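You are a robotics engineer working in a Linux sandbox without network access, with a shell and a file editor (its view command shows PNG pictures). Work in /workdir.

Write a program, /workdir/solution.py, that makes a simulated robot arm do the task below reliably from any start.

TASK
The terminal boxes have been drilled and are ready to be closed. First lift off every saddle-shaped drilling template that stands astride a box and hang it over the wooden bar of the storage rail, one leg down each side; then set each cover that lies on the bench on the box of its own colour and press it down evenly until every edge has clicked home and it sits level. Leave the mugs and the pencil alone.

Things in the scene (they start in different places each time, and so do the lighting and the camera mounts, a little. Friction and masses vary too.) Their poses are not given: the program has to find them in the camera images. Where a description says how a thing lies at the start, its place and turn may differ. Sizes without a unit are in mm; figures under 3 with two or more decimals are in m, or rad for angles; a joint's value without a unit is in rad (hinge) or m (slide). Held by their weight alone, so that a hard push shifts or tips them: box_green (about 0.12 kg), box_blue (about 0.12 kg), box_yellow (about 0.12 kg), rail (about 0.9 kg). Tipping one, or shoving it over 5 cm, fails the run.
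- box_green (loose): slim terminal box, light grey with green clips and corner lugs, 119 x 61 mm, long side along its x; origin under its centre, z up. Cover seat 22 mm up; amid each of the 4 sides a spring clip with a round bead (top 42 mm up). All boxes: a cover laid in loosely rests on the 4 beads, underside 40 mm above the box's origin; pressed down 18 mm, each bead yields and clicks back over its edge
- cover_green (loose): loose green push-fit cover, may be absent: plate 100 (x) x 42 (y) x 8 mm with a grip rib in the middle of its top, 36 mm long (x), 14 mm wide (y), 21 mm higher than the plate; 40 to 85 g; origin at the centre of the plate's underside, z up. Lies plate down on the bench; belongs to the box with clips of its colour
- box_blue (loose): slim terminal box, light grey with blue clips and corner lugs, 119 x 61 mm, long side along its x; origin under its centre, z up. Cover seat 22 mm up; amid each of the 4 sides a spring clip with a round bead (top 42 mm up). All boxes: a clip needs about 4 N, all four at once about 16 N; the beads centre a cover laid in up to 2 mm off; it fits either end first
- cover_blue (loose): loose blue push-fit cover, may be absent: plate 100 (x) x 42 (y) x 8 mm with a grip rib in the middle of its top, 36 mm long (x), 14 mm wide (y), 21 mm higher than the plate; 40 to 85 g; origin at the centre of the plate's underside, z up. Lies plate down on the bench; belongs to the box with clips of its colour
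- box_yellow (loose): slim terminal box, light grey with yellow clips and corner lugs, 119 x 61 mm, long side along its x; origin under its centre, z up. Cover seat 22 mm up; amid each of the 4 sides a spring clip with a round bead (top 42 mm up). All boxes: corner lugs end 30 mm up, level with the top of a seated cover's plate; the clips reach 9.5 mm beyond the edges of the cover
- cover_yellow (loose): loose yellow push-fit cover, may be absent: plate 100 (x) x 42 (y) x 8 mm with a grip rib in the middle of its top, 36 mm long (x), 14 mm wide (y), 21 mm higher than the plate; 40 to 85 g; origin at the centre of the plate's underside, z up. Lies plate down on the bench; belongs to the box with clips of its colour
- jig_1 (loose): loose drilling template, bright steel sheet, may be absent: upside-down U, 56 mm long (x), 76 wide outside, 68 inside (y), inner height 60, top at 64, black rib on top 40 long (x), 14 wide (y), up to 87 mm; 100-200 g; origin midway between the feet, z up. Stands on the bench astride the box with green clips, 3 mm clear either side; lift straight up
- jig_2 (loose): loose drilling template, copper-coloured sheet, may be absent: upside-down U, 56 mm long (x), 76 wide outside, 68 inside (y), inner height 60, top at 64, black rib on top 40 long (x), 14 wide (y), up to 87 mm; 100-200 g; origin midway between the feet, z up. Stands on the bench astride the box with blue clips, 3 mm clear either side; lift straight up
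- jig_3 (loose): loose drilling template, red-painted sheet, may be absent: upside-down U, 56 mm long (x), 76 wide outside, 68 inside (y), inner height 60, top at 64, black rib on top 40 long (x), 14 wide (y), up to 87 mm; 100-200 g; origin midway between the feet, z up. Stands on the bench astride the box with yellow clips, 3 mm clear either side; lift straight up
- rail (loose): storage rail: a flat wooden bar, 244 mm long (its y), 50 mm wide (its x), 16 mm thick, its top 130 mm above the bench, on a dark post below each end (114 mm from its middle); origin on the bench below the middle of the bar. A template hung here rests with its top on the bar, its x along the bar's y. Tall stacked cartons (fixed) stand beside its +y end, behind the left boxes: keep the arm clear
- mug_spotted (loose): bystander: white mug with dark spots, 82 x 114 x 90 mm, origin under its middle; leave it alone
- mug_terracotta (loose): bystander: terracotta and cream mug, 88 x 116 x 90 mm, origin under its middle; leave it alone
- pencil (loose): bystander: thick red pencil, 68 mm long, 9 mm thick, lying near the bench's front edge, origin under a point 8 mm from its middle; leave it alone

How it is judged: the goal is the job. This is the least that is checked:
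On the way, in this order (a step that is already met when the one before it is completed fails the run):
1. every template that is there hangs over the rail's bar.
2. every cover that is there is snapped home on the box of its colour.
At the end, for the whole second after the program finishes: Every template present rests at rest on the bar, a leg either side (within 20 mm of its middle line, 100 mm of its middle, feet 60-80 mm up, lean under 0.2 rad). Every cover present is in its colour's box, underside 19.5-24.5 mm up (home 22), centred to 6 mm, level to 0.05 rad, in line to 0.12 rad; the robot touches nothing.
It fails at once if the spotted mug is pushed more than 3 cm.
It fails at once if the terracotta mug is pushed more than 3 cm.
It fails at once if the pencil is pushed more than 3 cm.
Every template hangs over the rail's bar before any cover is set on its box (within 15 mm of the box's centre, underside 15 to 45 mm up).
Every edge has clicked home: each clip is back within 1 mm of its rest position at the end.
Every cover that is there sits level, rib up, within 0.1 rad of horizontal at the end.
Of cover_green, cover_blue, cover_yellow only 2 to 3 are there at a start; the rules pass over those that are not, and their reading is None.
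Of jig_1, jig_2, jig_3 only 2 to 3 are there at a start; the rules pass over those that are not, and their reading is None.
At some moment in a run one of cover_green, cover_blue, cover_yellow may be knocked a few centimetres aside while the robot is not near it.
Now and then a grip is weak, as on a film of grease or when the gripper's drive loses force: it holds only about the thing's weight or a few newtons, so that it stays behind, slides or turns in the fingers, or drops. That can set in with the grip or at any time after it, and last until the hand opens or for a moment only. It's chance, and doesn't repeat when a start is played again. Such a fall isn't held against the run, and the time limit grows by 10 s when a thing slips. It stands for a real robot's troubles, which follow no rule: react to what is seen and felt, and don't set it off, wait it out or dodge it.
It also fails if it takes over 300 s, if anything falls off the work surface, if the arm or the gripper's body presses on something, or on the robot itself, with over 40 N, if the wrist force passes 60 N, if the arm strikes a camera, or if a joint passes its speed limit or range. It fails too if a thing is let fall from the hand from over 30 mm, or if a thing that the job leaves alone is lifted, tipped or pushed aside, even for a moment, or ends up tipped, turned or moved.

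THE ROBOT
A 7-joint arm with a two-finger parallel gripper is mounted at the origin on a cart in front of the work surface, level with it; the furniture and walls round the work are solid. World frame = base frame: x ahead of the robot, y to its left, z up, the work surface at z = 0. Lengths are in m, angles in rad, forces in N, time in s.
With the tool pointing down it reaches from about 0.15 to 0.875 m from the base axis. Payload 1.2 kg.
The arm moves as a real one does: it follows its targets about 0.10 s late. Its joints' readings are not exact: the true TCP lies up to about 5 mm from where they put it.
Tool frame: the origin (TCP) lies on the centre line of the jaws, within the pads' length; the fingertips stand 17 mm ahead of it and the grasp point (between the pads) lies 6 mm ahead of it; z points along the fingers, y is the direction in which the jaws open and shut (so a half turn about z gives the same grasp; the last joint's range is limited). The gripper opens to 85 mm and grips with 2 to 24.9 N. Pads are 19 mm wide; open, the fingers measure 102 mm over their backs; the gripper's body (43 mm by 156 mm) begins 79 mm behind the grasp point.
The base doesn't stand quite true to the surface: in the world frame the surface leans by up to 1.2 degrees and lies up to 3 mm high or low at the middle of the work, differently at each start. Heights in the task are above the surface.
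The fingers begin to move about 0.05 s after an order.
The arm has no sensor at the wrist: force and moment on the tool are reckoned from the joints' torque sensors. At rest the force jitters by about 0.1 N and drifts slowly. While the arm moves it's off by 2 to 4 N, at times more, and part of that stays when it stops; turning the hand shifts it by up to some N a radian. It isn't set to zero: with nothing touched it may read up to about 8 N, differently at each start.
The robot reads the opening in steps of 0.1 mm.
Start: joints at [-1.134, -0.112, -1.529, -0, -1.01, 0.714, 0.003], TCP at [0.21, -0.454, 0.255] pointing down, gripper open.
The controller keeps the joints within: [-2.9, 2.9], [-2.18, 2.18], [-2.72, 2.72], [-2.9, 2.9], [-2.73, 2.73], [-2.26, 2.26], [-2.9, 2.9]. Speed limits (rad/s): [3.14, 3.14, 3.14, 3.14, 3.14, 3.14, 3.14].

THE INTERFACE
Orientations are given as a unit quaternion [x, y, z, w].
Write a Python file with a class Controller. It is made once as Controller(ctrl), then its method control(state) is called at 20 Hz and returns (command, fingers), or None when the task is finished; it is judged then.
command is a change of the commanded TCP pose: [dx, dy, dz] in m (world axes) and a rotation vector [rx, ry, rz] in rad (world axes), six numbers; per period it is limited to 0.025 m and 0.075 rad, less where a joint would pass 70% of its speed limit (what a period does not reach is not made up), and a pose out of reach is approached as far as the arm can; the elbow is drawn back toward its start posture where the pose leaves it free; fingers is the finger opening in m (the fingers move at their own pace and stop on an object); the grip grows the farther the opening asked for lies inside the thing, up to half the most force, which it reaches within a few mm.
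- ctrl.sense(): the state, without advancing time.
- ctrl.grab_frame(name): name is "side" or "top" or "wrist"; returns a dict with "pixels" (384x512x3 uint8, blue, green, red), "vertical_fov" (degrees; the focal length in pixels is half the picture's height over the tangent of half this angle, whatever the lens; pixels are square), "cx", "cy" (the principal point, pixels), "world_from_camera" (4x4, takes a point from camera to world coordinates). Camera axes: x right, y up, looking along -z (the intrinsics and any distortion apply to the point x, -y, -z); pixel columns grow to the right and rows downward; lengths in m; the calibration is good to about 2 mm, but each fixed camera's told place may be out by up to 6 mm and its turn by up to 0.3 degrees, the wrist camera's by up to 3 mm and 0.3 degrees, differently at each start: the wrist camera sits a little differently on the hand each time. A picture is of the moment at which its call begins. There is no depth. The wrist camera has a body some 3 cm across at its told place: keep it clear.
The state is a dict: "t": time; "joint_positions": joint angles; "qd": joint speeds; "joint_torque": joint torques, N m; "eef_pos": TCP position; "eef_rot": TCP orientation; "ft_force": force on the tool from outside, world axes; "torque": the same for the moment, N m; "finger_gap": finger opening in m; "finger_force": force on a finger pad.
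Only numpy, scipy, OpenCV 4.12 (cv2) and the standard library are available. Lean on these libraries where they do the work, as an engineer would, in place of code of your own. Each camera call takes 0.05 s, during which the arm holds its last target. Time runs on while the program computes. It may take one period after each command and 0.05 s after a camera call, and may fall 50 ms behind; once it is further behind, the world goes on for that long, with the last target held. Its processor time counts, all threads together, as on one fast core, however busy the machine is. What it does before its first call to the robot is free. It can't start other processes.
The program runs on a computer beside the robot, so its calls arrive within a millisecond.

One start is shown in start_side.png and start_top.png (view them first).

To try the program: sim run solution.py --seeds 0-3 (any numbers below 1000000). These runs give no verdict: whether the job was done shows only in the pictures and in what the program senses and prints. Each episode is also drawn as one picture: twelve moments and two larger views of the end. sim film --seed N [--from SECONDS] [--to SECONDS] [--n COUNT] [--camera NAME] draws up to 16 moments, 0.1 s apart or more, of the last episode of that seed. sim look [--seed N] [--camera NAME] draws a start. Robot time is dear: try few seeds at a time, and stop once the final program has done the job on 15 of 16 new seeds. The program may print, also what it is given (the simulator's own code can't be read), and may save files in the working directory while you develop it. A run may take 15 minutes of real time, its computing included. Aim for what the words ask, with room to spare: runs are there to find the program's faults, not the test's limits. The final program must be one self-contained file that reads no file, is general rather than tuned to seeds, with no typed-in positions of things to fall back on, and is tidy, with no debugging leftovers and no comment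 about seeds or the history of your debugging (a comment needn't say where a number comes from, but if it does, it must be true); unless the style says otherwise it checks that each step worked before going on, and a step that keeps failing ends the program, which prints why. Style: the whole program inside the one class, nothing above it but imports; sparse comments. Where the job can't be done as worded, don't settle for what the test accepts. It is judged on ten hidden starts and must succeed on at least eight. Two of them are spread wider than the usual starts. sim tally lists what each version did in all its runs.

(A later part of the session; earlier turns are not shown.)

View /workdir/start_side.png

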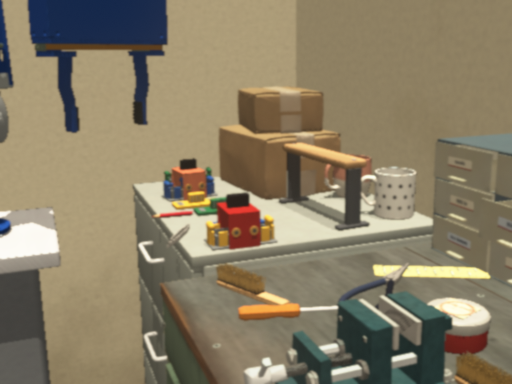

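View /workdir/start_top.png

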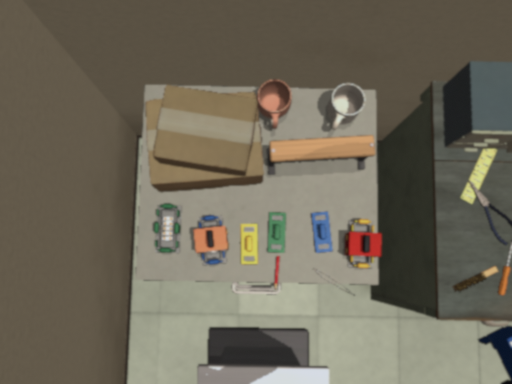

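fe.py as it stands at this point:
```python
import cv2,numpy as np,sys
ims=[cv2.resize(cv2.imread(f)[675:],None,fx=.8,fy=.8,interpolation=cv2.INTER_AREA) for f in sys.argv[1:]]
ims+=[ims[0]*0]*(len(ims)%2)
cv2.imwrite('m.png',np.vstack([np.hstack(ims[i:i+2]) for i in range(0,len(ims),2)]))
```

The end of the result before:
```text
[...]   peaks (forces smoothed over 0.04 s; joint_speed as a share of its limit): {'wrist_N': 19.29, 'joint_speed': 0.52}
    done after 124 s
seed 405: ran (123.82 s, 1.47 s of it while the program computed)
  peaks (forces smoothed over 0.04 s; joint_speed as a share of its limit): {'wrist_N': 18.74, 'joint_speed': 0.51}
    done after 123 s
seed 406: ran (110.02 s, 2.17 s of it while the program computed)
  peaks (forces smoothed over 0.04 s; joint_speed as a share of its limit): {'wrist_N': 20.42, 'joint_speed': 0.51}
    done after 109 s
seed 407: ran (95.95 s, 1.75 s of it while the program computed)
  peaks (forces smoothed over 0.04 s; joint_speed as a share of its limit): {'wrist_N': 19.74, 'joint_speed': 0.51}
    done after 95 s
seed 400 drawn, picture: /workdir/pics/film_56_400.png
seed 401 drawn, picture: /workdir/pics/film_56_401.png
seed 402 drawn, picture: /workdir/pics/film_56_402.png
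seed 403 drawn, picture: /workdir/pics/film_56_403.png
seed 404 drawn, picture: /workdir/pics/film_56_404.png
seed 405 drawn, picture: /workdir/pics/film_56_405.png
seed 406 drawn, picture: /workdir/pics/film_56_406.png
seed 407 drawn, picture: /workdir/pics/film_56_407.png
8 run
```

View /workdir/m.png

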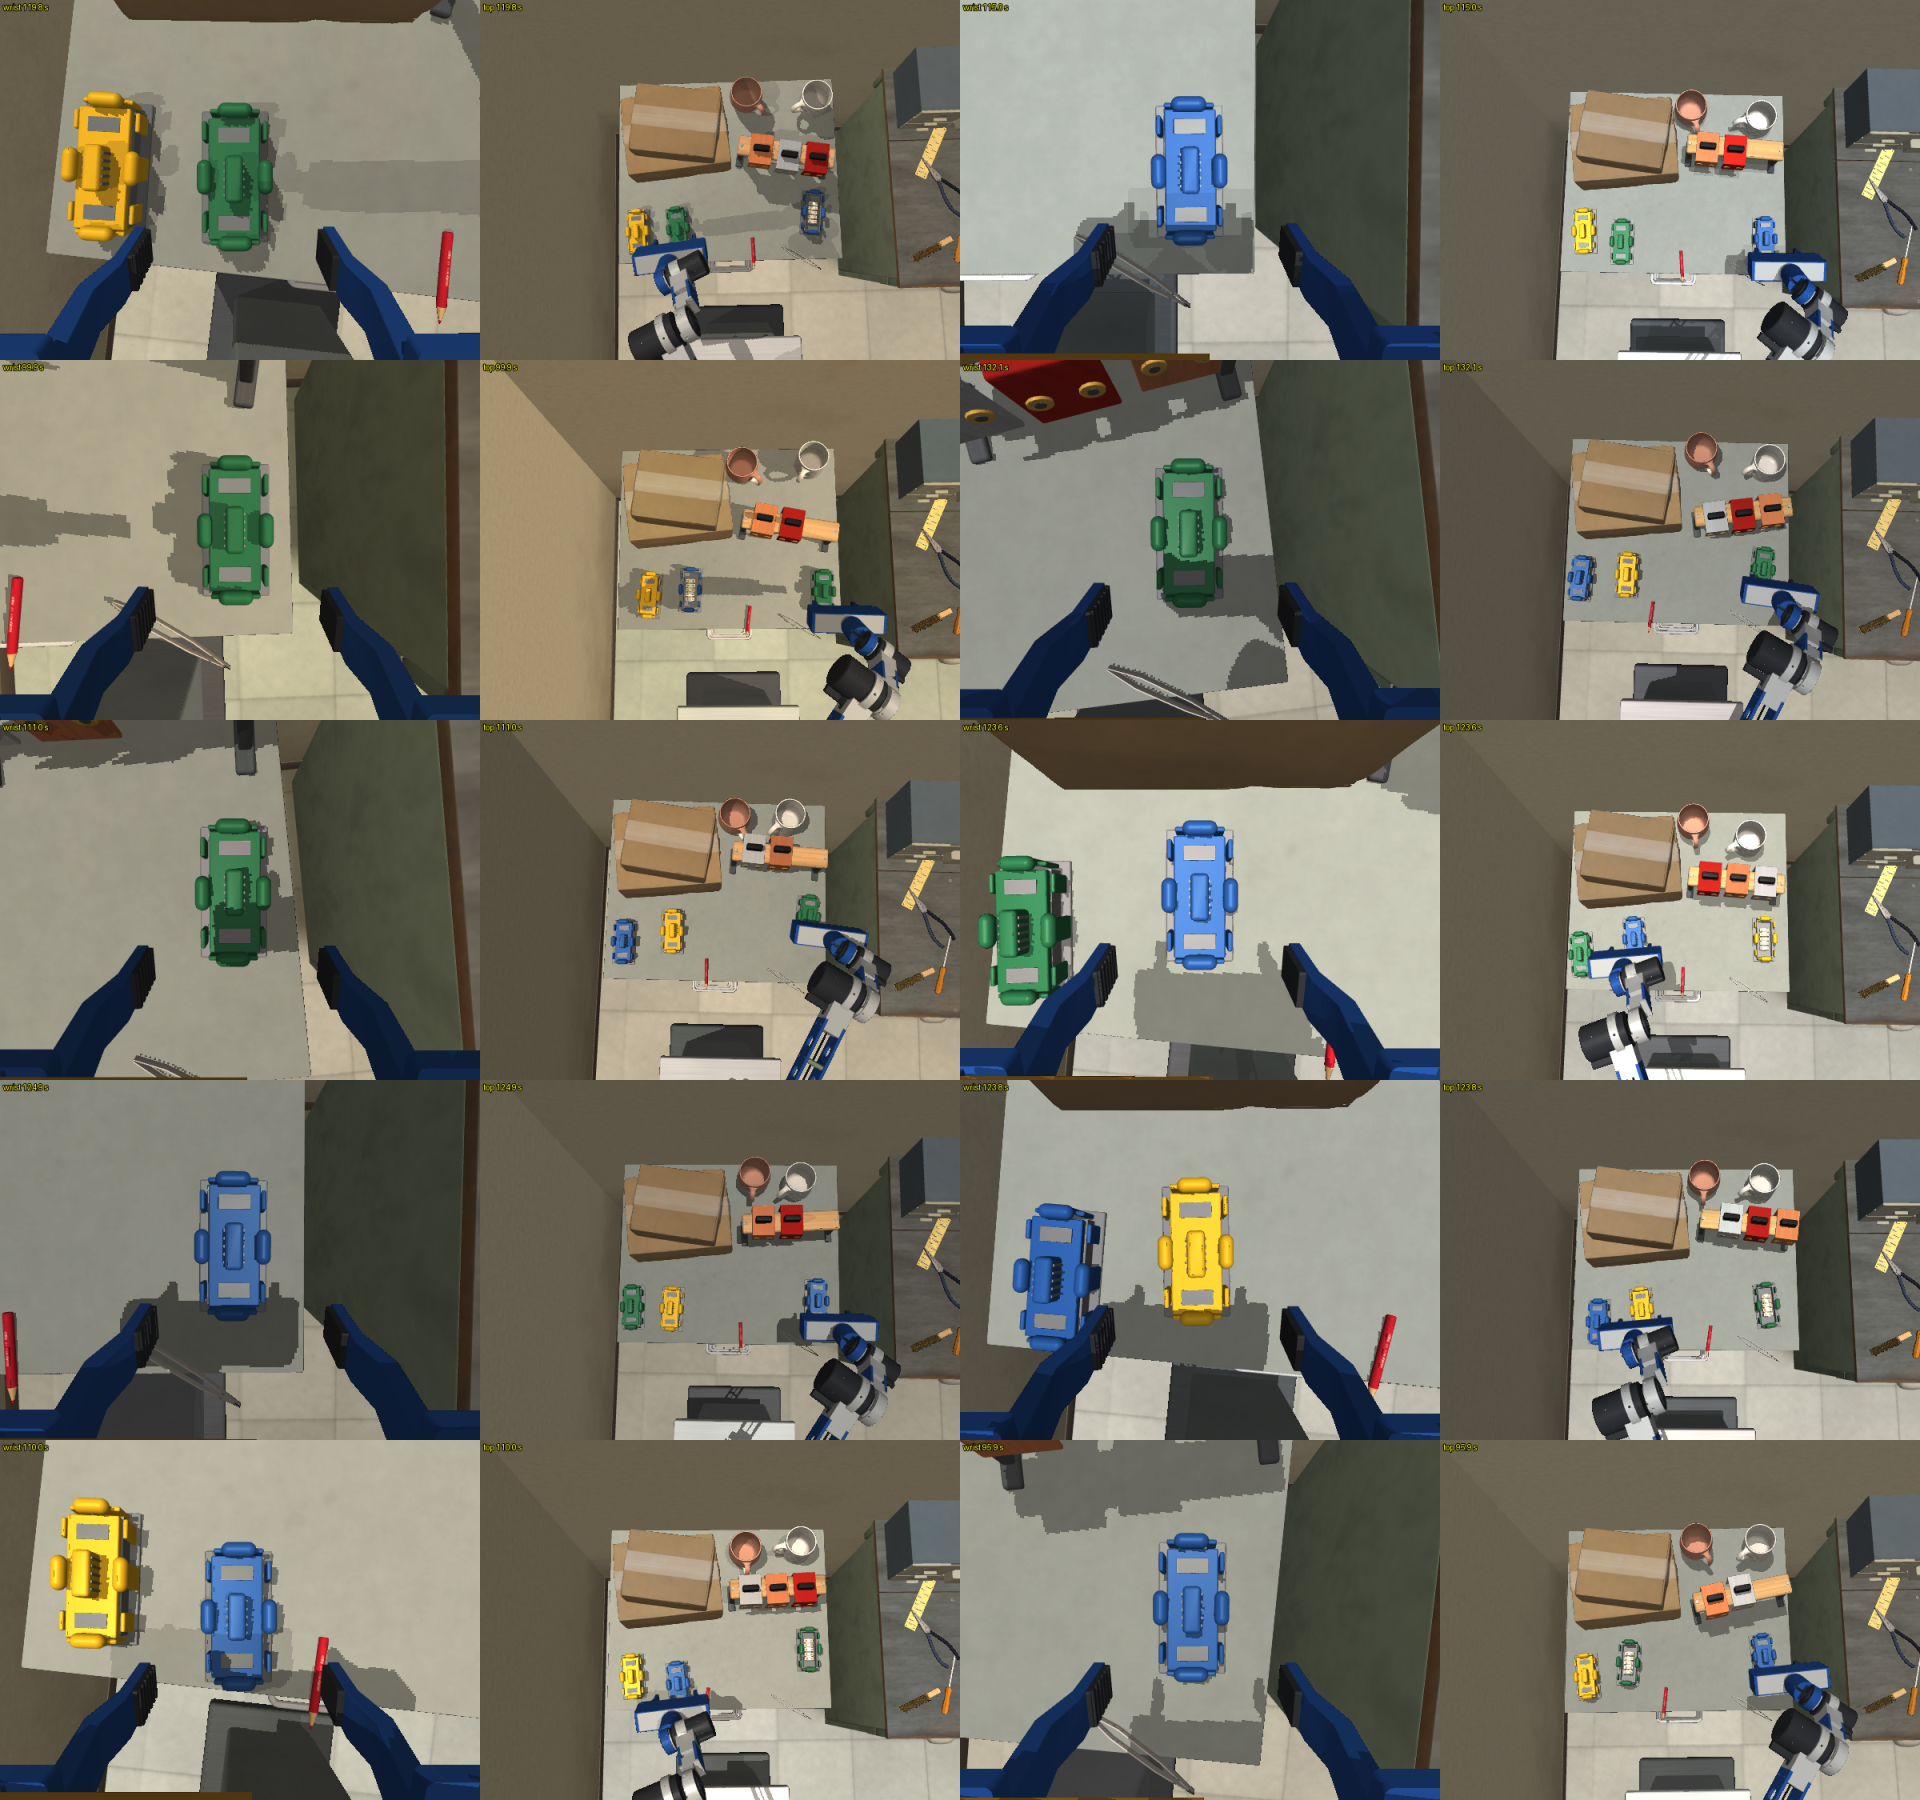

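```bash
cd /workdir && md5sum solution.py && sim run solution.py --seeds 408-415 --film 2>&1 | tail -80; python3 fe.py pics/film_*_40[89].png pics/film_*_41[0-5].png
```

```text
99f9941bd32f766bda1b5507b4d73dac  solution.py
seed 408: ran (114.16 s, 1.36 s of it while the program computed)
  peaks (forces smoothed over 0.04 s; joint_speed as a share of its limit): {'wrist_N': 18.36, 'joint_speed': 0.52}
  printed:
    done after 113 s
seed 409: ran (123.12 s, 1.93 s of it while the program computed)
  peaks (forces smoothed over 0.04 s; joint_speed as a share of its limit): {'wrist_N': 20.85, 'joint_speed': 0.5}
  printed:
    a template slipped from the fingers
    done after 122 s
seed 410: ran (89.38 s, 1.38 s of it while the program computed)
  peaks (forces smoothed over 0.04 s; joint_speed as a share of its limit): {'wrist_N': 18.1, 'joint_speed': 0.5}
  printed:
    done after 88 s
seed 411: ran (98.92 s, 1.32 s of it while the program computed)
  peaks (forces smoothed over 0.04 s; joint_speed as a share of its limit): {'wrist_N': 17.91, 'joint_speed': 0.5}
  printed:
    done after 98 s
seed 412: ran (94.42 s, 1.43 s of it while the program computed)
  peaks (forces smoothed over 0.04 s; joint_speed as a share of its limit): {'wrist_N': 17.1, 'joint_speed': 0.53}
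  printed:
    done after 93 s
seed 413: ran (118.43 s, 1.88 s of it while the program computed)
  peaks (forces smoothed over 0.04 s; joint_speed as a share of its limit): {'wrist_N': 18.65, 'joint_speed': 0.5}
  printed:
    done after 117 s
seed 414: ran (142.44 s, 2.74 s of it while the program computed)
  peaks (forces smoothed over 0.04 s; joint_speed as a share of its limit): {'wrist_N': 17.61, 'joint_speed': 0.49}
  printed:
    done after 141 s
seed 415: ran (133.92 s, 2.77 s of it while the program computed)
  peaks (forces smoothed over 0.04 s; joint_speed as a share of its limit): {'wrist_N': 26.65, 'joint_speed': 0.51}
  printed:
    the yellow cover is not home yet
    the blue cover slipped from the fingers
    done after 133 s
seed 408 drawn, picture: /workdir/pics/film_64_408.png
seed 409 drawn, picture: /workdir/pics/film_64_409.png
seed 410 drawn, picture: /workdir/pics/film_64_410.png
seed 411 drawn, picture: /workdir/pics/film_64_411.png
seed 412 drawn, picture: /workdir/pics/film_64_412.png
seed 413 drawn, picture: /workdir/pics/film_64_413.png
seed 414 drawn, picture: /workdir/pics/film_64_414.png
seed 415 drawn, picture: /workdir/pics/film_64_415.png
8 run
```

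View /workdir/m.png

```bash
cd /workdir && sim tally | tail -40; cat solution.py
```

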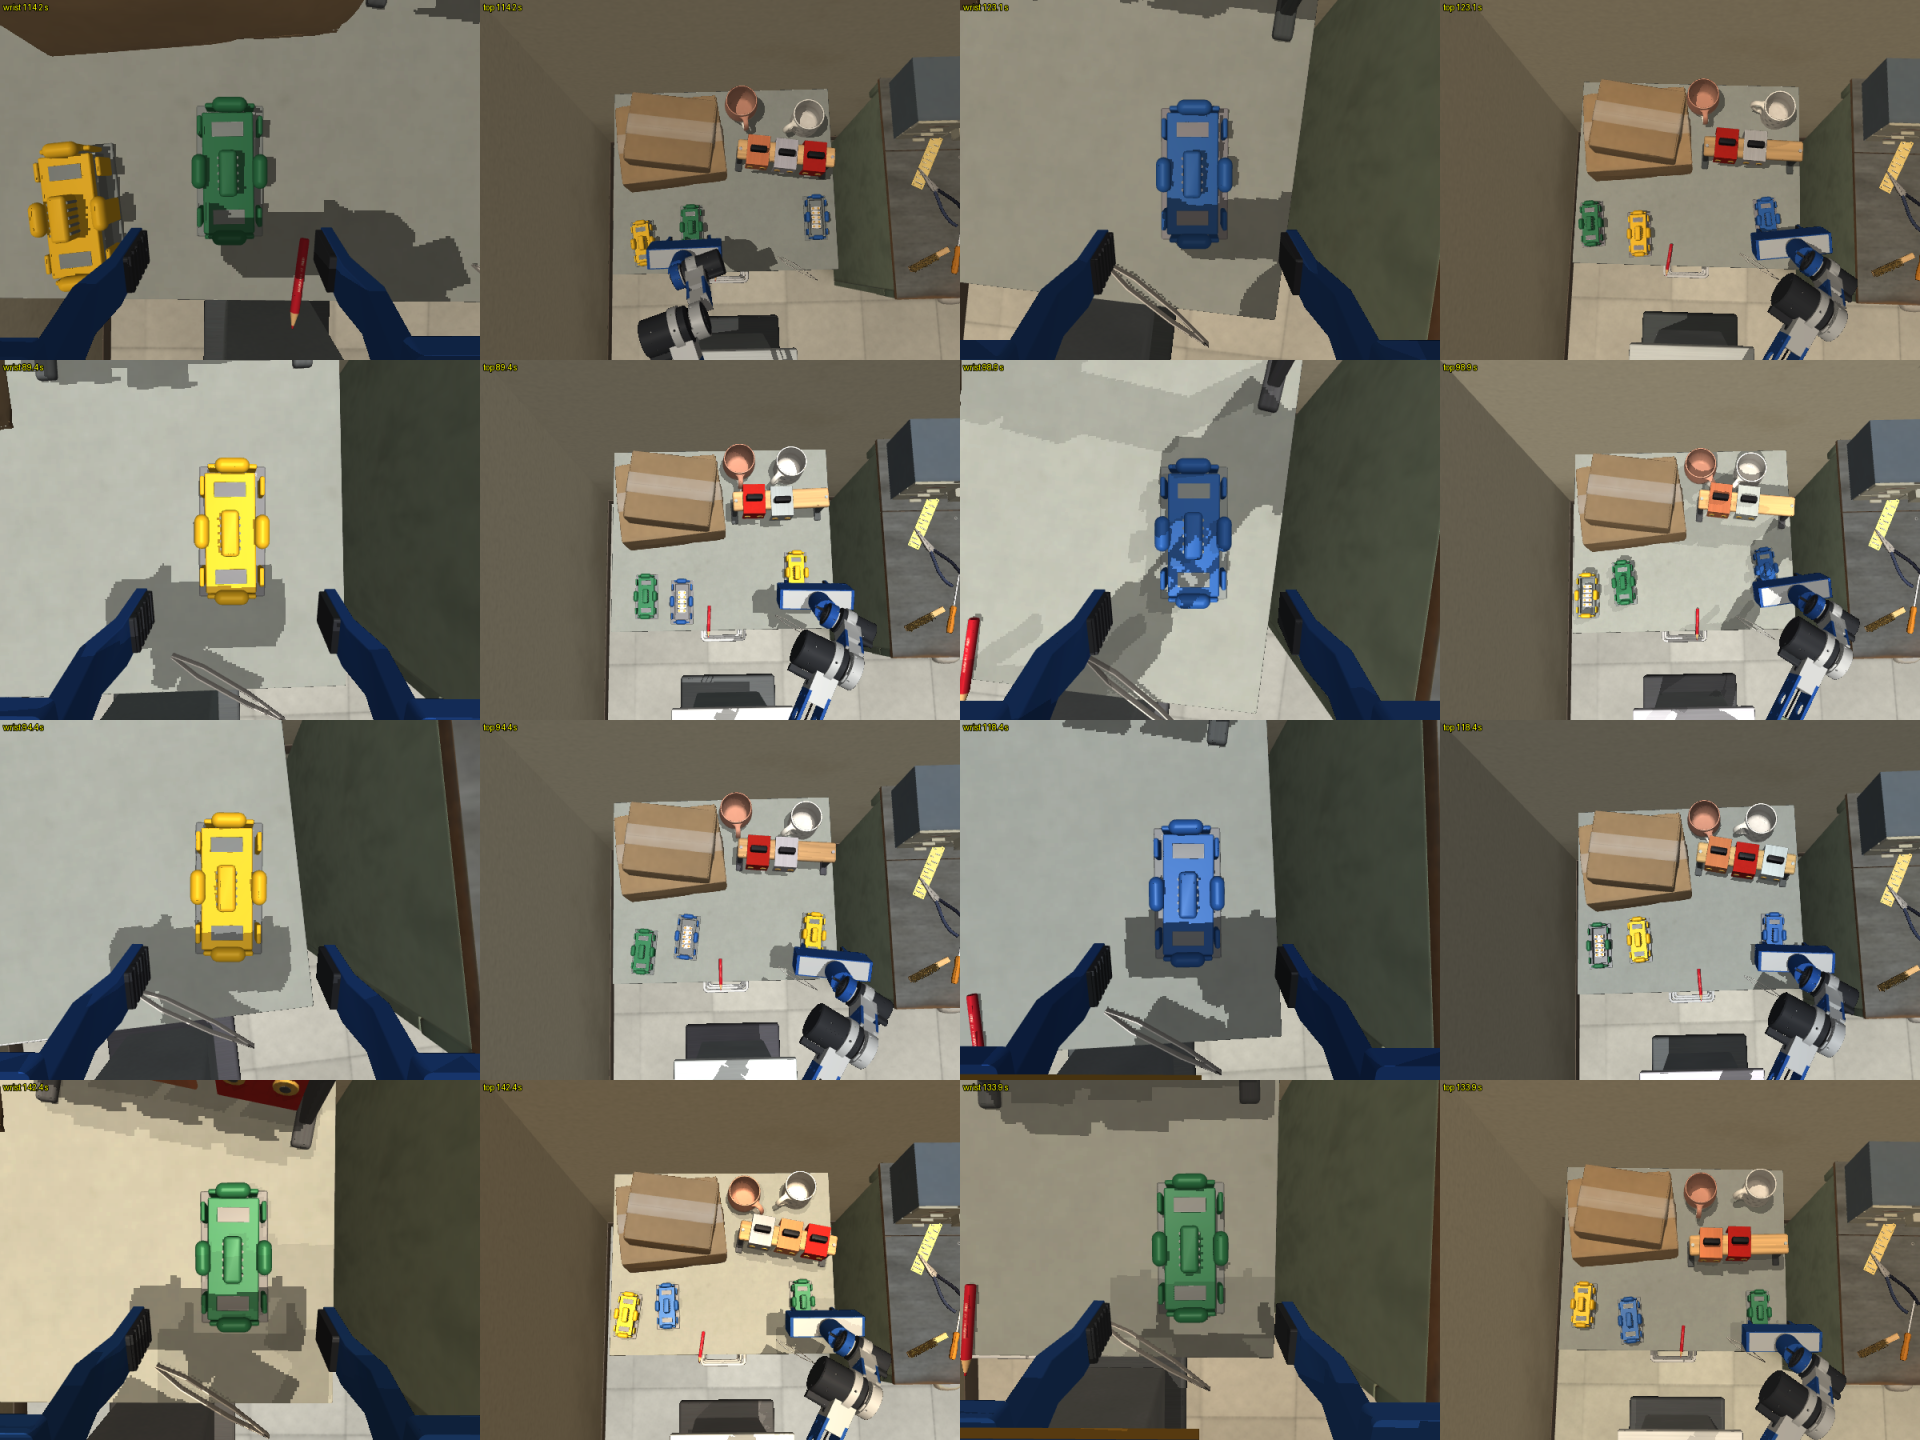

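```text
versions 1-6: 11 runs
version 7, dbg.py: 1 runs, on seeds 5; peak wrist force 21 N, highest fall 0 mm, largest shift of a thing to be left alone 0 mm
version 8, dbg.py: 2 runs, on seeds 6-7; peak wrist force 21 N, highest fall 0 mm, largest shift of a thing to be left alone 0 mm
version 9, dbg.py: 1 runs, on seeds 8; peak wrist force 6 N, highest fall 7 mm, largest shift of a thing to be left alone 0 mm
version 10, dbg.py: 1 runs, on seeds 8; peak wrist force 6 N, highest fall 59 mm, largest shift of a thing to be left alone 0 mm
version 11, dbg.py: 1 runs, on seeds 9; peak wrist force 9 N, highest fall 28 mm, largest shift of a thing to be left alone 33 mm
version 12, dbg.py: 1 runs, on seeds 9; peak wrist force 9 N, highest fall 22 mm, largest shift of a thing to be left alone 33 mm
version 13, dbg.py: 8 runs, on seeds 100-107; peak wrist force 24 N, highest fall 1 mm, largest shift of a thing to be left alone 0 mm
version 14, dbg.py: 1 runs, on seeds 4; peak wrist force 19 N, highest fall 0 mm, largest shift of a thing to be left alone 1 mm
version 15, solution.py: 8 runs, on seeds 200-207; peak wrist force 26 N, highest fall 621 mm, largest shift of a thing to be left alone 738 mm
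version 16, solution.py: 9 runs, on seeds 200,300-307; peak wrist force 28 N, highest fall 0 mm, largest shift of a thing to be left alone 0 mm
version 17, dbg.py: 2 runs, on seeds 301,305; peak wrist force 1 N, highest fall 0 mm, largest shift of a thing to be left alone 0 mm
version 18, solution.py as it stands: 18 runs, on seeds 301,305,400-415; peak wrist force 27 N, highest fall 6 mm, largest shift of a thing to be left alone 1 mm
import itertools

import cv2
import numpy as np
from scipy.optimize import approx_fprime, least_squares
from scipy.spatial.transform import Rotation


class Controller:
    """Hangs the templates on the rail, then snaps each cover onto its box.

    The top camera finds things roughly; their poses come from fitting rendered
    silhouettes to wrist pictures. Poses are 4x4 matrices in m, shapes are in mm.
    """

    class Failed(Exception):
        """A step cannot be done; ends the program."""

    class Lost(Exception):
        """The held thing has left the fingers."""

    DT = 0.05
    TRIES = 4
    COLOURS = ("green", "blue", "yellow")
    OPEN = 0.085
    LEAN, STEEP_LEAN = 0.26, 0.42  # leaning back keeps the wrist camera off the cartons and the rail
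    SEARCH = (0.29, 0.82, -0.32, 0.36)  # x and y range searched in the top picture
    PARK = (0.23, -0.22, 0.25)  # out of the top camera's way
    PLANE = {"rib": 0.080, "rail": 0.125, "cover": 0.008, "box": 0.034}
    PITCH = 0.069  # spacing of the templates along the bar
    MAX_TILT = 0.45  # steepest that the hand follows a tilted cover
    UNDER_RAIL = 0.105  # a cover nearer to the bar's middle line than this reaches under the templates
    HUNG = 0.070
    SEAT = 0.022

    def __init__(self, ctrl):
        cv2.setNumThreads(1)
        self.shapes = self.make_shapes()
        self.ctrl = ctrl
        self.state = ctrl.sense()
        self.target = self.hand()
        self.fingers = self.OPEN
        self.holding = False
        self.mount_error = np.zeros(3)
        self.rail = None
        self.hung = []
        self.boxes = {}
        self.spots = {}
        self.overhang = []
        self.lean = self.LEAN
        self.heights = [self.target[2, 3]] * 3
        self.slack = self.yielded = 0.0
        self.plan = self.job()

    def control(self, state):
        self.state = state
        try:
            return next(self.plan), self.fingers
        except StopIteration:
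            print(f"done after {state['t']:.0f} s")
        except self.Failed as why:
            print(f"stopped after {state['t']:.0f} s: {why}")
        return None

    # ---- geometry

    @staticmethod
    def pose(xyz=(0, 0, 0), rotvec=(0, 0, 0)):
        T = np.eye(4)
        T[:3, :3] = Rotation.from_rotvec(rotvec).as_matrix()
        T[:3, 3] = xyz
        return T

    @staticmethod
    def between(A, B):
        """Shift and turn, in world axes, that take pose A to pose B."""
        turn = Rotation.from_matrix(B[:3, :3] @ A[:3, :3].T).as_rotvec()
        return np.r_[B[:3, 3] - A[:3, 3], turn]

    @staticmethod
    def apart(A, B):
        return np.linalg.norm(B[:2, 3] - A[:2, 3])

    def moved(self, T, change):
        out = self.pose(rotvec=change[3:]) @ T
        out[:3, 3] = T[:3, 3] + change[:3]
        return out

    def raised(self, T, dz):
        return self.pose((0, 0, dz)) @ T

    def at_height(self, T, z):
        return self.raised(T, z - T[2, 3])

    @staticmethod
    def yaw(T):
        return np.arctan2(T[1, 0], T[0, 0])

    @staticmethod
    def tilt(T):
        return np.arccos(min(T[2, 2], 1.0))

    def levelled(self, T):
        return self.pose(T[:3, 3], (0, 0, self.yaw(T)))

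    def hand(self):
        return self.pose(self.state["eef_pos"], Rotation.from_quat(self.state["eef_rot"]).as_rotvec())

    def hand_over(self, T, out, up):
        """Hand pose with the lowest fingertip edge at (out, 0, up) in the frame T."""
        return T @ self.pose((out, 0, up), (0, np.pi - self.lean, 0)) @ self.pose((-0.0095, 0, -0.017))

    # ---- shapes: lists of (convex point set, shade), painted in order

    @staticmethod
    def block(x, y, z):
        return np.array(list(itertools.product(x, y, z)), float)

    def make_shapes(self):
        block = self.block
        ball = Rotation.create_group("I").apply([0.2, 0.1, 0.975])
        ball = np.vstack([ball, Rotation.from_rotvec([0.3, 0.2, 0.1]).apply(ball)])
        posts, beads = [], []
        for s in (1, -1):
            beads.append(np.vstack([5.6 * ball + (s * 53.5, t * 7.9, 36.4) for t in (1, -1)]))
            beads.append(np.vstack([5.6 * ball + (t * 7.9, s * 24.5, 36.4) for t in (1, -1)]))
            posts += [((s * 55.1, s * 57.5), (-9, 9), 36), ((-9, 9), (s * 26.5, s * 28.9), 36)]
            for t in (1, -1):
                posts += [((t * 31.3, t * 44.7), (s * 23.7, s * 26.4), 30.5),
                          ((s * 52.3, s * 55.0), (t * 12.9, t * 19.7), 30.5)]
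        box = [(block(x, y, (3, 22)), 1) for x, y, _ in posts]
        box.append((block((-50.7, 50.7), (-22.1, 22.1), (22,)), 0))
        box += [(block(x, y, (22, top)), 1) for x, y, top in posts] + [(bead, 1) for bead in beads]
        cover = [(block((-50, 50), (-21, 21), (1.2, 6.8)), 1)]
        cover += [(block((s * 30.4, s * 42.0), (-12.9, 12.9), (8,)), 0) for s in (1, -1)]
        cover.append((block((-17, 17), (-7, 7), (8, 28)), 1))
        corners = block((-17, 17), (-4, 4), (65, 84))
        rib = [((corners[:, None] + 3.1 * ball).reshape(-1, 3), 1)]
        rail = [(block((-122, 122), (-24.6, 24.6), (116, 128)), 1)]
        return {"box": box, "cover": cover, "rib": rib, "rail": rail}

    @staticmethod
    def paint(layers, size):
        """Anti-aliased silhouette of [(shape, 3x4 projection)] in a picture of size (w, h)."""
        fine = 4
        canvas = np.zeros((size[1] * fine, size[0] * fine), np.uint8)
        for shape, P in layers:
            for points, shade in shape:
                q = points @ (P[:, :3].T / 1000) + P[:, 3]
                uv = (q[:, :2] / np.maximum(q[:, 2:], 0.01) + 0.5) * fine - 0.5
                hull = cv2.convexHull(np.rint(uv * 16).astype(np.int32))
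                cv2.fillConvexPoly(canvas, hull, 255 * shade, cv2.LINE_8, 4)
        return cv2.resize(canvas, size, interpolation=cv2.INTER_AREA).astype(np.float32) / 255

    @staticmethod
    def project(P, xyz):
        q = np.asarray(xyz) @ P[:, :3].T + P[:, 3]
        return q[..., :2] / q[..., 2:]

    # ---- vision

    def picture(self, camera):
        frame = self.ctrl.grab_frame(camera)
        image = frame["pixels"].astype(np.float32) + 1
        size = image.shape[1::-1]
        f = size[1] / 2 / np.tan(np.radians(frame["vertical_fov"]) / 2)
        K = np.array([[f, 0, -frame["cx"]], [0, -f, -frame["cy"]], [0, 0, -1]])
        place, hand = np.array(frame["world_from_camera"], float), self.hand()
        wrist = camera == "wrist"
        if wrist:
            place[:3, 3] += hand[:3, :3] @ self.mount_error
        P = K @ np.linalg.inv(place)[:3]
        hiding = [(self.finger_shape(), P @ hand)] if wrist else []
        if self.overhang:
            hiding.append((self.overhang, P @ self.rail))
        free = self.paint(hiding, size) == 0
        bench = self.block(np.multiply(self.SEARCH[:2], 1000), np.multiply(self.SEARCH[2:], 1000), (0,))
        sample = image[free & (self.paint([([(bench, 1)], P)], size) > 0)][::13]
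        grey = sample[(np.ptp(sample, axis=1) < 0.2 * sample.max(1)) & (sample.max(1) > 50)]
        if len(grey) > 50:
            image /= np.median(grey / grey.mean(1, keepdims=True), axis=0)
        return {"image": image, "P": P, "free": np.float32(free), "hand": hand}

    def finger_shape(self):
        inner = self.state["finger_gap"] * 500 - 0.7
        sections = [(12, 9.5, 18), (12, 10, -6), (12.5, 14, -27), (13, 14, -70)]
        shape = [(self.block((-20, 20), (-90, 90), (-66, -80)), 1)]
        for s in (1, -1):
            rings = [self.block((-w, w), (s * inner, s * (inner + t)), (z,)) for w, t, z in sections]
            shape += [(np.vstack(pair), 1) for pair in zip(rings, rings[1:])]
        return shape

    @staticmethod
    def likeness(view, colour):
        """How much each pixel has the colour, from 0 to 1, judged against its surroundings."""
        if colour not in view:
            b, g, r = cv2.split(view["image"])
            value = np.maximum(np.maximum(b, g), r)
            if colour == "black":
                smooth = cv2.blur(value, (3, 3))
                around = cv2.morphologyEx(smooth, cv2.MORPH_CLOSE, np.ones((51, 51), np.uint8))
                level, faintest, low, reach = 1 - value / around, 0.2, 0.55, 25
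            else:
                excess, faintest = {"green": (g - r - 2 * np.maximum(b - g, 0), 0.15),
                                    "blue": (b - np.maximum(g, r), 0.11),
                                    "yellow": (np.minimum(g, r) - b - np.maximum(0.8 * r - g, 0), 0.3),
                                    "wood": (r - b, 0.2)}[colour]
                if colour == "wood":  # keeps the bar's glare off a dark background
                    value = cv2.dilate(value, np.ones((25, 25), np.uint8))
                level, low, reach = excess / (value + 15), 0.2, 15
            peak = cv2.dilate(cv2.blur(level, (3, 3)), np.ones((reach, reach), np.uint8))
            view[colour] = np.clip((level / np.maximum(peak, faintest) - low) / (0.8 - low), 0, 1)
        return view[colour]

    def detect(self, view, kind, colour, area=SEARCH, z=0.0, count=1):
        """Best rough matches [(score, pose)] of a level thing standing at height z."""
        cell, margin = 0.002, {"rail": 70, "rib": 16}.get(kind, 38)
        x0, y0 = area[0] - margin * cell, area[2] - margin * cell
        size = tuple(int((area[i + 1] - area[i]) / cell) + 2 * margin + 1 for i in (0, 2))
        to_world = np.array([[cell, 0, x0], [0, cell, y0], [0, 0, z + self.PLANE[kind]], [0, 0, 1]])
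        seen = cv2.warpPerspective(self.likeness(view, colour) * view["free"], view["P"] @ to_world, size,
                                   flags=cv2.INTER_LINEAR | cv2.WARP_INVERSE_MAP)
        from_above = np.array([[1 / cell, 0, 0, margin], [0, 1 / cell, 0, margin], [0, 0, 0, 1]])
        degrees = {"rail": range(-120, -59, 3), "rib": range(-120, 60, 5)}.get(kind, range(-90, 90, 5))
        yaws = np.radians(degrees)
        shape = self.shapes[kind]
        if kind == "box":  # only the ends, which a template leaves in view
            shape = [part for part in shape if abs(part[0][:, 0].mean()) > 25]
        scores = []
        for yaw in yaws:
            P = from_above @ self.pose(rotvec=(0, 0, yaw))
            model = self.paint([(shape, P)], (2 * margin + 1,) * 2)
            ring = cv2.dilate(model, np.ones((9, 9), np.uint8)) - model
            if kind == "box":
                hollow = [(self.block((-45, 45), (-15, 15), (0,)), 1)]
                ring = np.maximum(ring, self.paint([(hollow, P)], model.shape))
            scores.append(cv2.matchTemplate(seen, model / model.sum() - ring / ring.sum(), cv2.TM_CCORR))
        scores = np.array(scores)
        found = []
        for _ in range(count):
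            k, j, i = np.unravel_index(scores.argmax(), scores.shape)
            T = self.pose((area[0] + i * cell, area[2] + j * cell, z), (0, 0, yaws[k]))
            found.append((scores[k, j, i], T))
            scores[:, max(j - 20, 0):j + 21, max(i - 20, 0):i + 21] = -1
        return found

    def fit(self, view, kind, colour, T, axes=(0, 1, 2, 5), **others):
        """Refine pose T along its given axes, with others held still; returns (pose, match up to 1)."""
        axes, shape = list(axes), self.shapes[kind]
        unit = np.array([0.001] * 3 + [0.005 if kind == "rail" else 0.02] * 3)
        pivot = self.pose((0, 0, self.PLANE[kind]))
        points = np.vstack([p for p, _ in shape]) / 1000

        def shifted(x):
            change = np.zeros(6)
            change[axes] = x * unit[axes]
            return T @ pivot @ self.pose(change[:3], change[3:]) @ np.linalg.inv(pivot)

        def window(x, reach):
            uv = self.project(view["P"] @ shifted(x), points)
            limit = np.array(view["free"].shape[::-1])
            low = np.clip(uv.min(0) - reach - 2, 0, limit - 8).astype(int)
            high = np.clip(uv.max(0) + reach + 2, low + 8, limit).astype(int)
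            crop, size = np.s_[low[1]:high[1], low[0]:high[0]], tuple(int(n) for n in high - low)
            P = np.array([[1, 0, -low[0]], [0, 1, -low[1]], [0, 0, 1]]) @ view["P"]
            body = self.paint([(shape, P @ shifted(x))], size)
            weight = np.ceil(cv2.dilate(body, np.ones((2 * reach + 1,) * 2, np.uint8))) * view["free"][crop]
            seen = self.likeness(view, colour)[crop]

            def difference(x):
                scene = {**others, kind: shifted(x)}
                layers = [(self.shapes[k], P @ scene[k]) for k in self.shapes if k in scene]
                return (self.paint(layers, size) - seen) * weight

            return difference, (body * weight).sum()

        def residual(x, difference, blur):
            step = int(blur + 1)
            return np.r_[cv2.GaussianBlur(difference(x), (0, 0), blur)[::step, ::step].ravel(), 0.02 * x]

        x = np.zeros(len(axes))
        for blur, reach, probe in ((3.5, 12, 0.8), (1.2, 5, 0.25)):
            x = least_squares(residual, x, lambda x, *args: approx_fprime(x, residual, probe, *args),
                              args=(window(x, reach)[0], blur), x_scale=5.0, ftol=3e-3, max_nfev=8).x
        difference, area = window(x, 3)
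        return shifted(x), 1 - (abs(difference(x)).sum() + 20) / (area + 20)

    def calibrate_wrist(self):
        """Correct the wrist camera's told place from where it sees the open fingertips, if it does."""
< truncated lines 303-477 >
...ce in front of the bar's middle line."""
        return self.pose(-max(distance + self.across_rail(T), 0) * self.rail[:3, 1]) @ T

    def leave_rail(self):
        if self.across_rail(self.target) > -0.13:
            yield from self.move(self.at_height(self.target, max(self.target[2, 3], 0.21)))
            yield from self.move(self.clear_of_rail(self.target, 0.15))

    def slot(self, along):
        return self.rail @ self.pose((along, 0, self.HUNG))

    def check_rail(self, along):
        """Look at the bar: the earlier templates must still hang; tells whether one hangs at along too."""
        self.fingers = self.OPEN
        view = yield from self.look(self.rail, 0.25, 0.21)
        places = []
        for expected in self.hung + [along]:
            slot = self.slot(expected)
            T = self.detect(view, "rib", "black", self.near(slot, 0.025), slot[2, 3])[0][1]
            T, match = self.fit(view, "rib", "black", T, (0, 1, 5))
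            x, y = (np.linalg.inv(self.rail) @ T)[:2, 3]
            if match < 0.45 or abs(x) > 0.097 or abs(y) > 0.014 or abs(T[:3, 0] @ self.rail[:3, 1]) > 0.4:
                break
            places.append(x)
        if len(places) < len(self.hung):
            raise self.Failed("a template has left its place on the rail")
        added, self.hung = len(places) > len(self.hung), places
        yield from self.leave_rail()
        return added

    def locate_template(self, guess, radius):
        """Pose of the upright template near guess and in front of the rail, or None."""
        self.fingers = self.OPEN
        for _ in range(3):
            view = yield from self.look(guess, 0.145 if self.across_rail(guess) < -0.11 else 0.19, 0.16)
            found = self.detect(view, "rib", "black", self.near(guess, radius), count=4 if radius > 0.04 else 1)
            fits = [self.fit(view, "rib", "black", T, (0, 1, 5)) for _, T in found if self.across_rail(T) < -0.06]
            T, match = max(fits, key=lambda fit: fit[1] - 2 * self.apart(guess, fit[0]), default=(None, 0))
            if match < 0.5 or self.apart(guess, T) < 0.012:
                break
            guess, radius = T, 0.02
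        return T if match > 0.65 else None

    def hang(self, T, slot):
        """Carry the gripped template from T to its slot on the bar and let go of it there."""
        grip = np.linalg.inv(T) @ self.hand()
        yield from self.slide(0.048, 0.04)
        yield from self.move(self.raised(self.target, 0.022))
        yield from self.move(self.at_height(slot, T[2, 3] + 0.07) @ self.pose((0, -0.15, 0)) @ grip)
        yield from self.move(slot @ self.pose((0, -0.095, 0.084)) @ grip)
        yield from self.move(self.raised(slot, 0.084) @ grip)
        yield from self.set_down(slot @ grip, 0.026)

    def clear_box(self, colour):
        """Take the template off this box, if one stands on it."""
        if (yield from self.measure_box(colour, 0.145)):
            return
        guess, radius = self.boxes[colour], 0.025
        along = min(self.hung[-1] + self.PITCH, 0.088) if self.hung else -self.PITCH
        for _ in range(self.TRIES):
            T = yield from self.locate_template(guess, radius)
            if T is None:
                raise self.Failed(f"the template of the {colour} box is not to be found upright")
            guess, self.fingers = T, 0.034
            try:
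                T = yield from self.grasp(T, -0.006, 0.064, 0.016)
                if T is None:
                    continue
                yield from self.hang(T, self.slot(along))
            except self.Lost:
                print("a template slipped from the fingers")
            guess, radius = self.pose((*self.state["eef_pos"][:2], 0), (0, 0, self.yaw(-self.target))), 0.1
            if self.across_rail(self.target) > -0.09 and (yield from self.check_rail(along)):
                return
        raise self.Failed(f"the template of the {colour} box could not be hung on the rail")

    # ---- covers

    def measure_box(self, colour, up):
        """Tells whether the box lies open, and if so updates its pose."""
        self.fingers = self.OPEN
        guess = self.boxes[colour]
        view = yield from self.look(guess, up, up + 0.015)
        box = self.detect(view, "box", colour, self.near(guess, 0.04), guess[2, 3])[0][1]
        box, match = self.fit(view, "box", colour, box)
        if match > 0.72:
            self.boxes[colour] = box
        return match > 0.72

    def measure_cover(self, view, colour, guess, box):
        """Returns (cover pose, box pose, match); a cover on its box is fitted together with it."""
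        on_box = self.apart(box, guess) < 0.025
        T, match = self.fit(view, "cover", colour, guess, range(6), box=box)
        if match < 0.88:  # it may have fallen on something and lie higher, or aslant
            starts = [self.at_height(self.levelled(guess), box[2, 3] + 0.035)]
            if on_box:
                starts.append(self.pose(starts[0][:3, 3], (0, 0, self.yaw(box))))
            fits = [self.fit(view, "cover", colour, start @ self.pose(rotvec=(roll, 0, 0)), range(6), box=box)
                    for start in starts for roll in (-0.6, 0, 0.6)]
            T, match = max(fits + [(T, match)], key=lambda fit: fit[1])
        for _ in range(2 * int(on_box)):
            box = self.fit(view, "box", colour, box, (0, 1, 5), cover=T)[0]
            T, match = self.fit(view, "cover", colour, T, range(6), box=box)
        level, level_match = self.fit(view, "cover", colour, self.levelled(T), box=box)
        if self.tilt(T) < 0.1 or level_match > match - 0.005:
            return level, box, level_match
        return T, box, match

    def locate_cover(self, colour, guess, box):
        self.fingers, self.lean = self.OPEN, self.LEAN
        for _ in range(3):
            view = yield from self.look(self.at_height(guess, box[2, 3]), 0.095, 0.11)
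            score, T = self.detect(view, "cover", colour, self.near(guess, 0.09), guess[2, 3])[0]
            if score < 0.35:
                break
            if self.apart(guess, T) < 0.025:
                T, box, match = self.measure_cover(view, colour, T, box)
                return (T if match > 0.75 else None), box
            guess = T
        return None, box

    def beyond_boxes(self, T):
        return T[0, 3] - max(box[0, 3] for box in self.boxes.values())

    def pick_cover(self, colour, T, box):
        if self.beyond_boxes(T) > 0.015 or self.across_rail(T) > -self.UNDER_RAIL:
            self.lean = self.STEEP_LEAN
        self.fingers = 0.06
        yield from self.move(self.hand_over(self.levelled(T), -0.002, 0.052))
        yield from self.rest()
        T, _, match = self.measure_cover(self.picture("wrist"), colour, T, box)
        if match < 0.8:
            return None
        if self.tilt(T) > self.MAX_TILT:  # the hand cannot follow that far: let the jaws right the rib
            rib = self.pose((0, 0, 0.02))
            righting = self.between(T, self.levelled(T))[3:] * (1 - self.MAX_TILT / self.tilt(T))
            T = self.moved(T @ rib, np.r_[0, 0, 0, righting]) @ np.linalg.inv(rib)
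            self.fingers = 0.034
            return (yield from self.grasp(T, -0.002, 0.008, 0.01))
        self.fingers = 0.024
        return (yield from self.grasp(T, -0.002, 0.008, 0.004))

    def in_hand(self, colour, grip, box):
        """Returns (hand pose in the held cover's frame, box pose below); the first is None if it has slid."""
        view = self.picture("wrist")
        expected = view["hand"] @ np.linalg.inv(grip)
        seen, match = self.fit(view, "cover", colour, expected, (0, 1, 2, 4, 5), box=box)
        change = self.between(expected, seen)
        turn = np.linalg.norm(change[3:])
        if match < 0.8 or turn > 0.25 or abs(change[:3] @ expected[:3, 0]) > 0.008 or change[2] < -0.016:
            return None, box
        if turn < 0.05:
            seen, _ = self.fit(view, "cover", colour, expected, box=box)
        box, _ = self.fit(view, "box", colour, box, (0, 1, 5), cover=seen)
        return np.linalg.inv(seen) @ view["hand"], box

    def press(self, depth, drag=np.zeros(3)):
        """Push down through the clips to a firm stop about depth below, then take the load off."""
        line, start = self.hand()[:3, 3], self.state["ft_force"][2]
        for _ in range(int((depth + 0.018) / 0.0008)):
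            load = self.state["ft_force"][2] - start
            if load > (17 if line[2] - self.state["eef_pos"][2] > depth - 0.005 else 25):
                break
            if load > 5 and drag.any():
                yield from self.move(self.pose(2 * drag) @ self.target, 0.02)
                line, drag = line + drag, 0 * drag
            yield from self.step(line, -0.0008, loaded=True)
        for _ in range(3):
            yield from self.step(line, 0, loaded=True)
        for _ in range(25):
            if self.state["ft_force"][2] - start < 5:
                break
            yield from self.step(line, 0.0008, loaded=True)

    def lift_cover(self, T, grip, height):
        """Lift the gripped cover clear of what is beside and above it; returns the free spot below it."""
        yield from self.slide(0.012, 0.04)
        spot = self.levelled(T)
        for other in self.boxes.values():
            x, y, z = (np.linalg.inv(other) @ T)[:3, 3]
            if abs(x) < 0.07 and 0.04 < abs(y) < 0.06 and z < 0.01:
                spot = self.pose(0.005 * np.sign(y) * other[:3, 1]) @ spot
                yield from self.move(self.raised(spot, 0.012) @ grip)
        if self.across_rail(spot) > -self.UNDER_RAIL:
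            yield from self.move(self.raised(spot, 0.038) @ grip)
            spot = self.clear_of_rail(spot, self.UNDER_RAIL)
            yield from self.move(self.raised(spot, 0.038) @ grip)
        yield from self.move(self.at_height(spot, height) @ grip)
        if self.beyond_boxes(spot) > 0.015:
            yield from self.move(self.pose((-self.beyond_boxes(spot), 0, 0)) @ self.target)
        return spot

    def fit_cover(self, colour, T, box):
        """Carry the gripped cover from T to its box; returns (where it was left, whether it was pressed)."""
        grip = np.linalg.inv(T) @ self.hand()
        carry = max(T[2, 3], box[2, 3]) + 0.065
        spot = self.spots.setdefault(colour, (yield from self.lift_cover(T, grip, carry)))
        approach = self.clear_of_rail(box, self.UNDER_RAIL)
        yield from self.move(self.at_height(approach, carry) @ grip)
        if self.apart(approach, box) > 0:
            for stop in (approach, box):
                yield from self.move(self.raised(stop, 0.054) @ grip)
        for height in (0.054, 0.047):
            yield from self.rest()
            seen, box = self.in_hand(colour, grip, box)
            if seen is None:
                print(f"the {colour} cover has slid in the fingers")
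                yield from self.move(self.at_height(approach @ grip, self.target[2, 3]))
                for stop in (approach, spot):
                    yield from self.move(self.at_height(stop, carry + 0.01) @ grip)
                yield from self.set_down(spot @ grip, 0.024)
                return spot, False
            grip = seen
            hover = self.raised(box, height) @ grip
            yield from self.move(self.moved(self.target, self.between(self.hand(), hover)), 0.05)
        yield from self.align(hover, 0.0006)
        yield from self.press(height - self.SEAT)
        yield from self.release(0.019)
        return self.raised(box, self.SEAT), True

    def press_rib(self, T, box):
        """Press a half-clicked cover on the higher end of its rib, drawing it to the middle of the box."""
        out = np.clip(0.1 * T[2, 0], -0.012, 0.012)
        above = self.hand_over(self.levelled(T @ self.pose((out, 0, 0.029))), 0, 0.01)
        off = (box[:3, 3] - T[:3, 3]) * (1, 1, 0)
        self.fingers = 0.0
        yield from self.move(self.raised(above, 0.01))
        yield from self.align(above, 0.001)
        yield from self.press(T[2, 3] + 0.01 - box[2, 3] - self.SEAT, off * (np.linalg.norm(off) > 0.002))
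        yield from self.slide(0.03, 0.06)

    def close_box(self, colour, guess):
        box, pressed = self.boxes[colour], False
        for _ in range(2 * self.TRIES):
            T, box = yield from self.locate_cover(colour, guess, box)
            if T is None:
                top = yield from self.overview()
                guess = self.detect(top, "cover", colour, z=box[2, 3])[0][1]
                continue
            guess = T
            x, y, z = (np.linalg.inv(box) @ T)[:3, 3]
            off, askew = np.hypot(x, y), abs(box[:3, 1] @ T[:3, 0])
            if off < 0.005 and askew < 0.1 and z < self.SEAT + 0.0045 and self.tilt(T) < 0.1:
                return
            if pressed and off < 0.012 and z < 0.038:  # held by clips: lifting it would lift the box
                print(f"the {colour} cover is not home yet")
                yield from self.press_rib(T, box)
                continue
            try:
                T = yield from self.pick_cover(colour, T, box)
                if T is not None:
                    guess, pressed = yield from self.fit_cover(colour, T, box)
            except self.Lost:
                print(f"the {colour} cover slipped from the fingers")
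                guess = self.pose((*self.state["eef_pos"][:2], box[2, 3]))
        raise self.Failed(f"the {colour} cover could not be snapped home")

    def job(self):
        yield from self.wait(1)
        if not self.calibrate_wrist():
            print("the fingertips are not clear to be seen: using the wrist camera's told place")
        top = self.picture("top")
        score, rail = self.detect(top, "rail", "wood")[0]
        if score < 0.4:
            raise self.Failed("the rail is not to be seen")
        covers = {}
        for colour in self.COLOURS:
            score, self.boxes[colour] = self.detect(top, "box", colour)[0]
            if score < 0.35:
                raise self.Failed(f"the {colour} box is not to be seen")
            score, T = self.detect(top, "cover", colour)[0]
            if score > 0.5:
                covers[colour] = T
        if len(covers) < 2:
            raise self.Failed("fewer than two covers are to be seen")
        yield from self.measure_rail(rail)
        nearest_first = sorted(self.COLOURS, key=lambda c: abs(self.boxes[c][1, 3] - self.rail[1, 3]))
        for colour in nearest_first:
            yield from self.clear_box(colour)
        self.overhang = [(self.block((-125, 125), (-50, 50), (60, 140)), 1)]
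        for colour in nearest_first:
            if not (yield from self.measure_box(colour, 0.095)):
                raise self.Failed(f"the {colour} box does not lie open")
        for colour in reversed(nearest_first):
            if colour in covers:
                yield from self.close_box(colour, covers[colour])
        yield from self.move(self.raised(self.target, 0.03))
```

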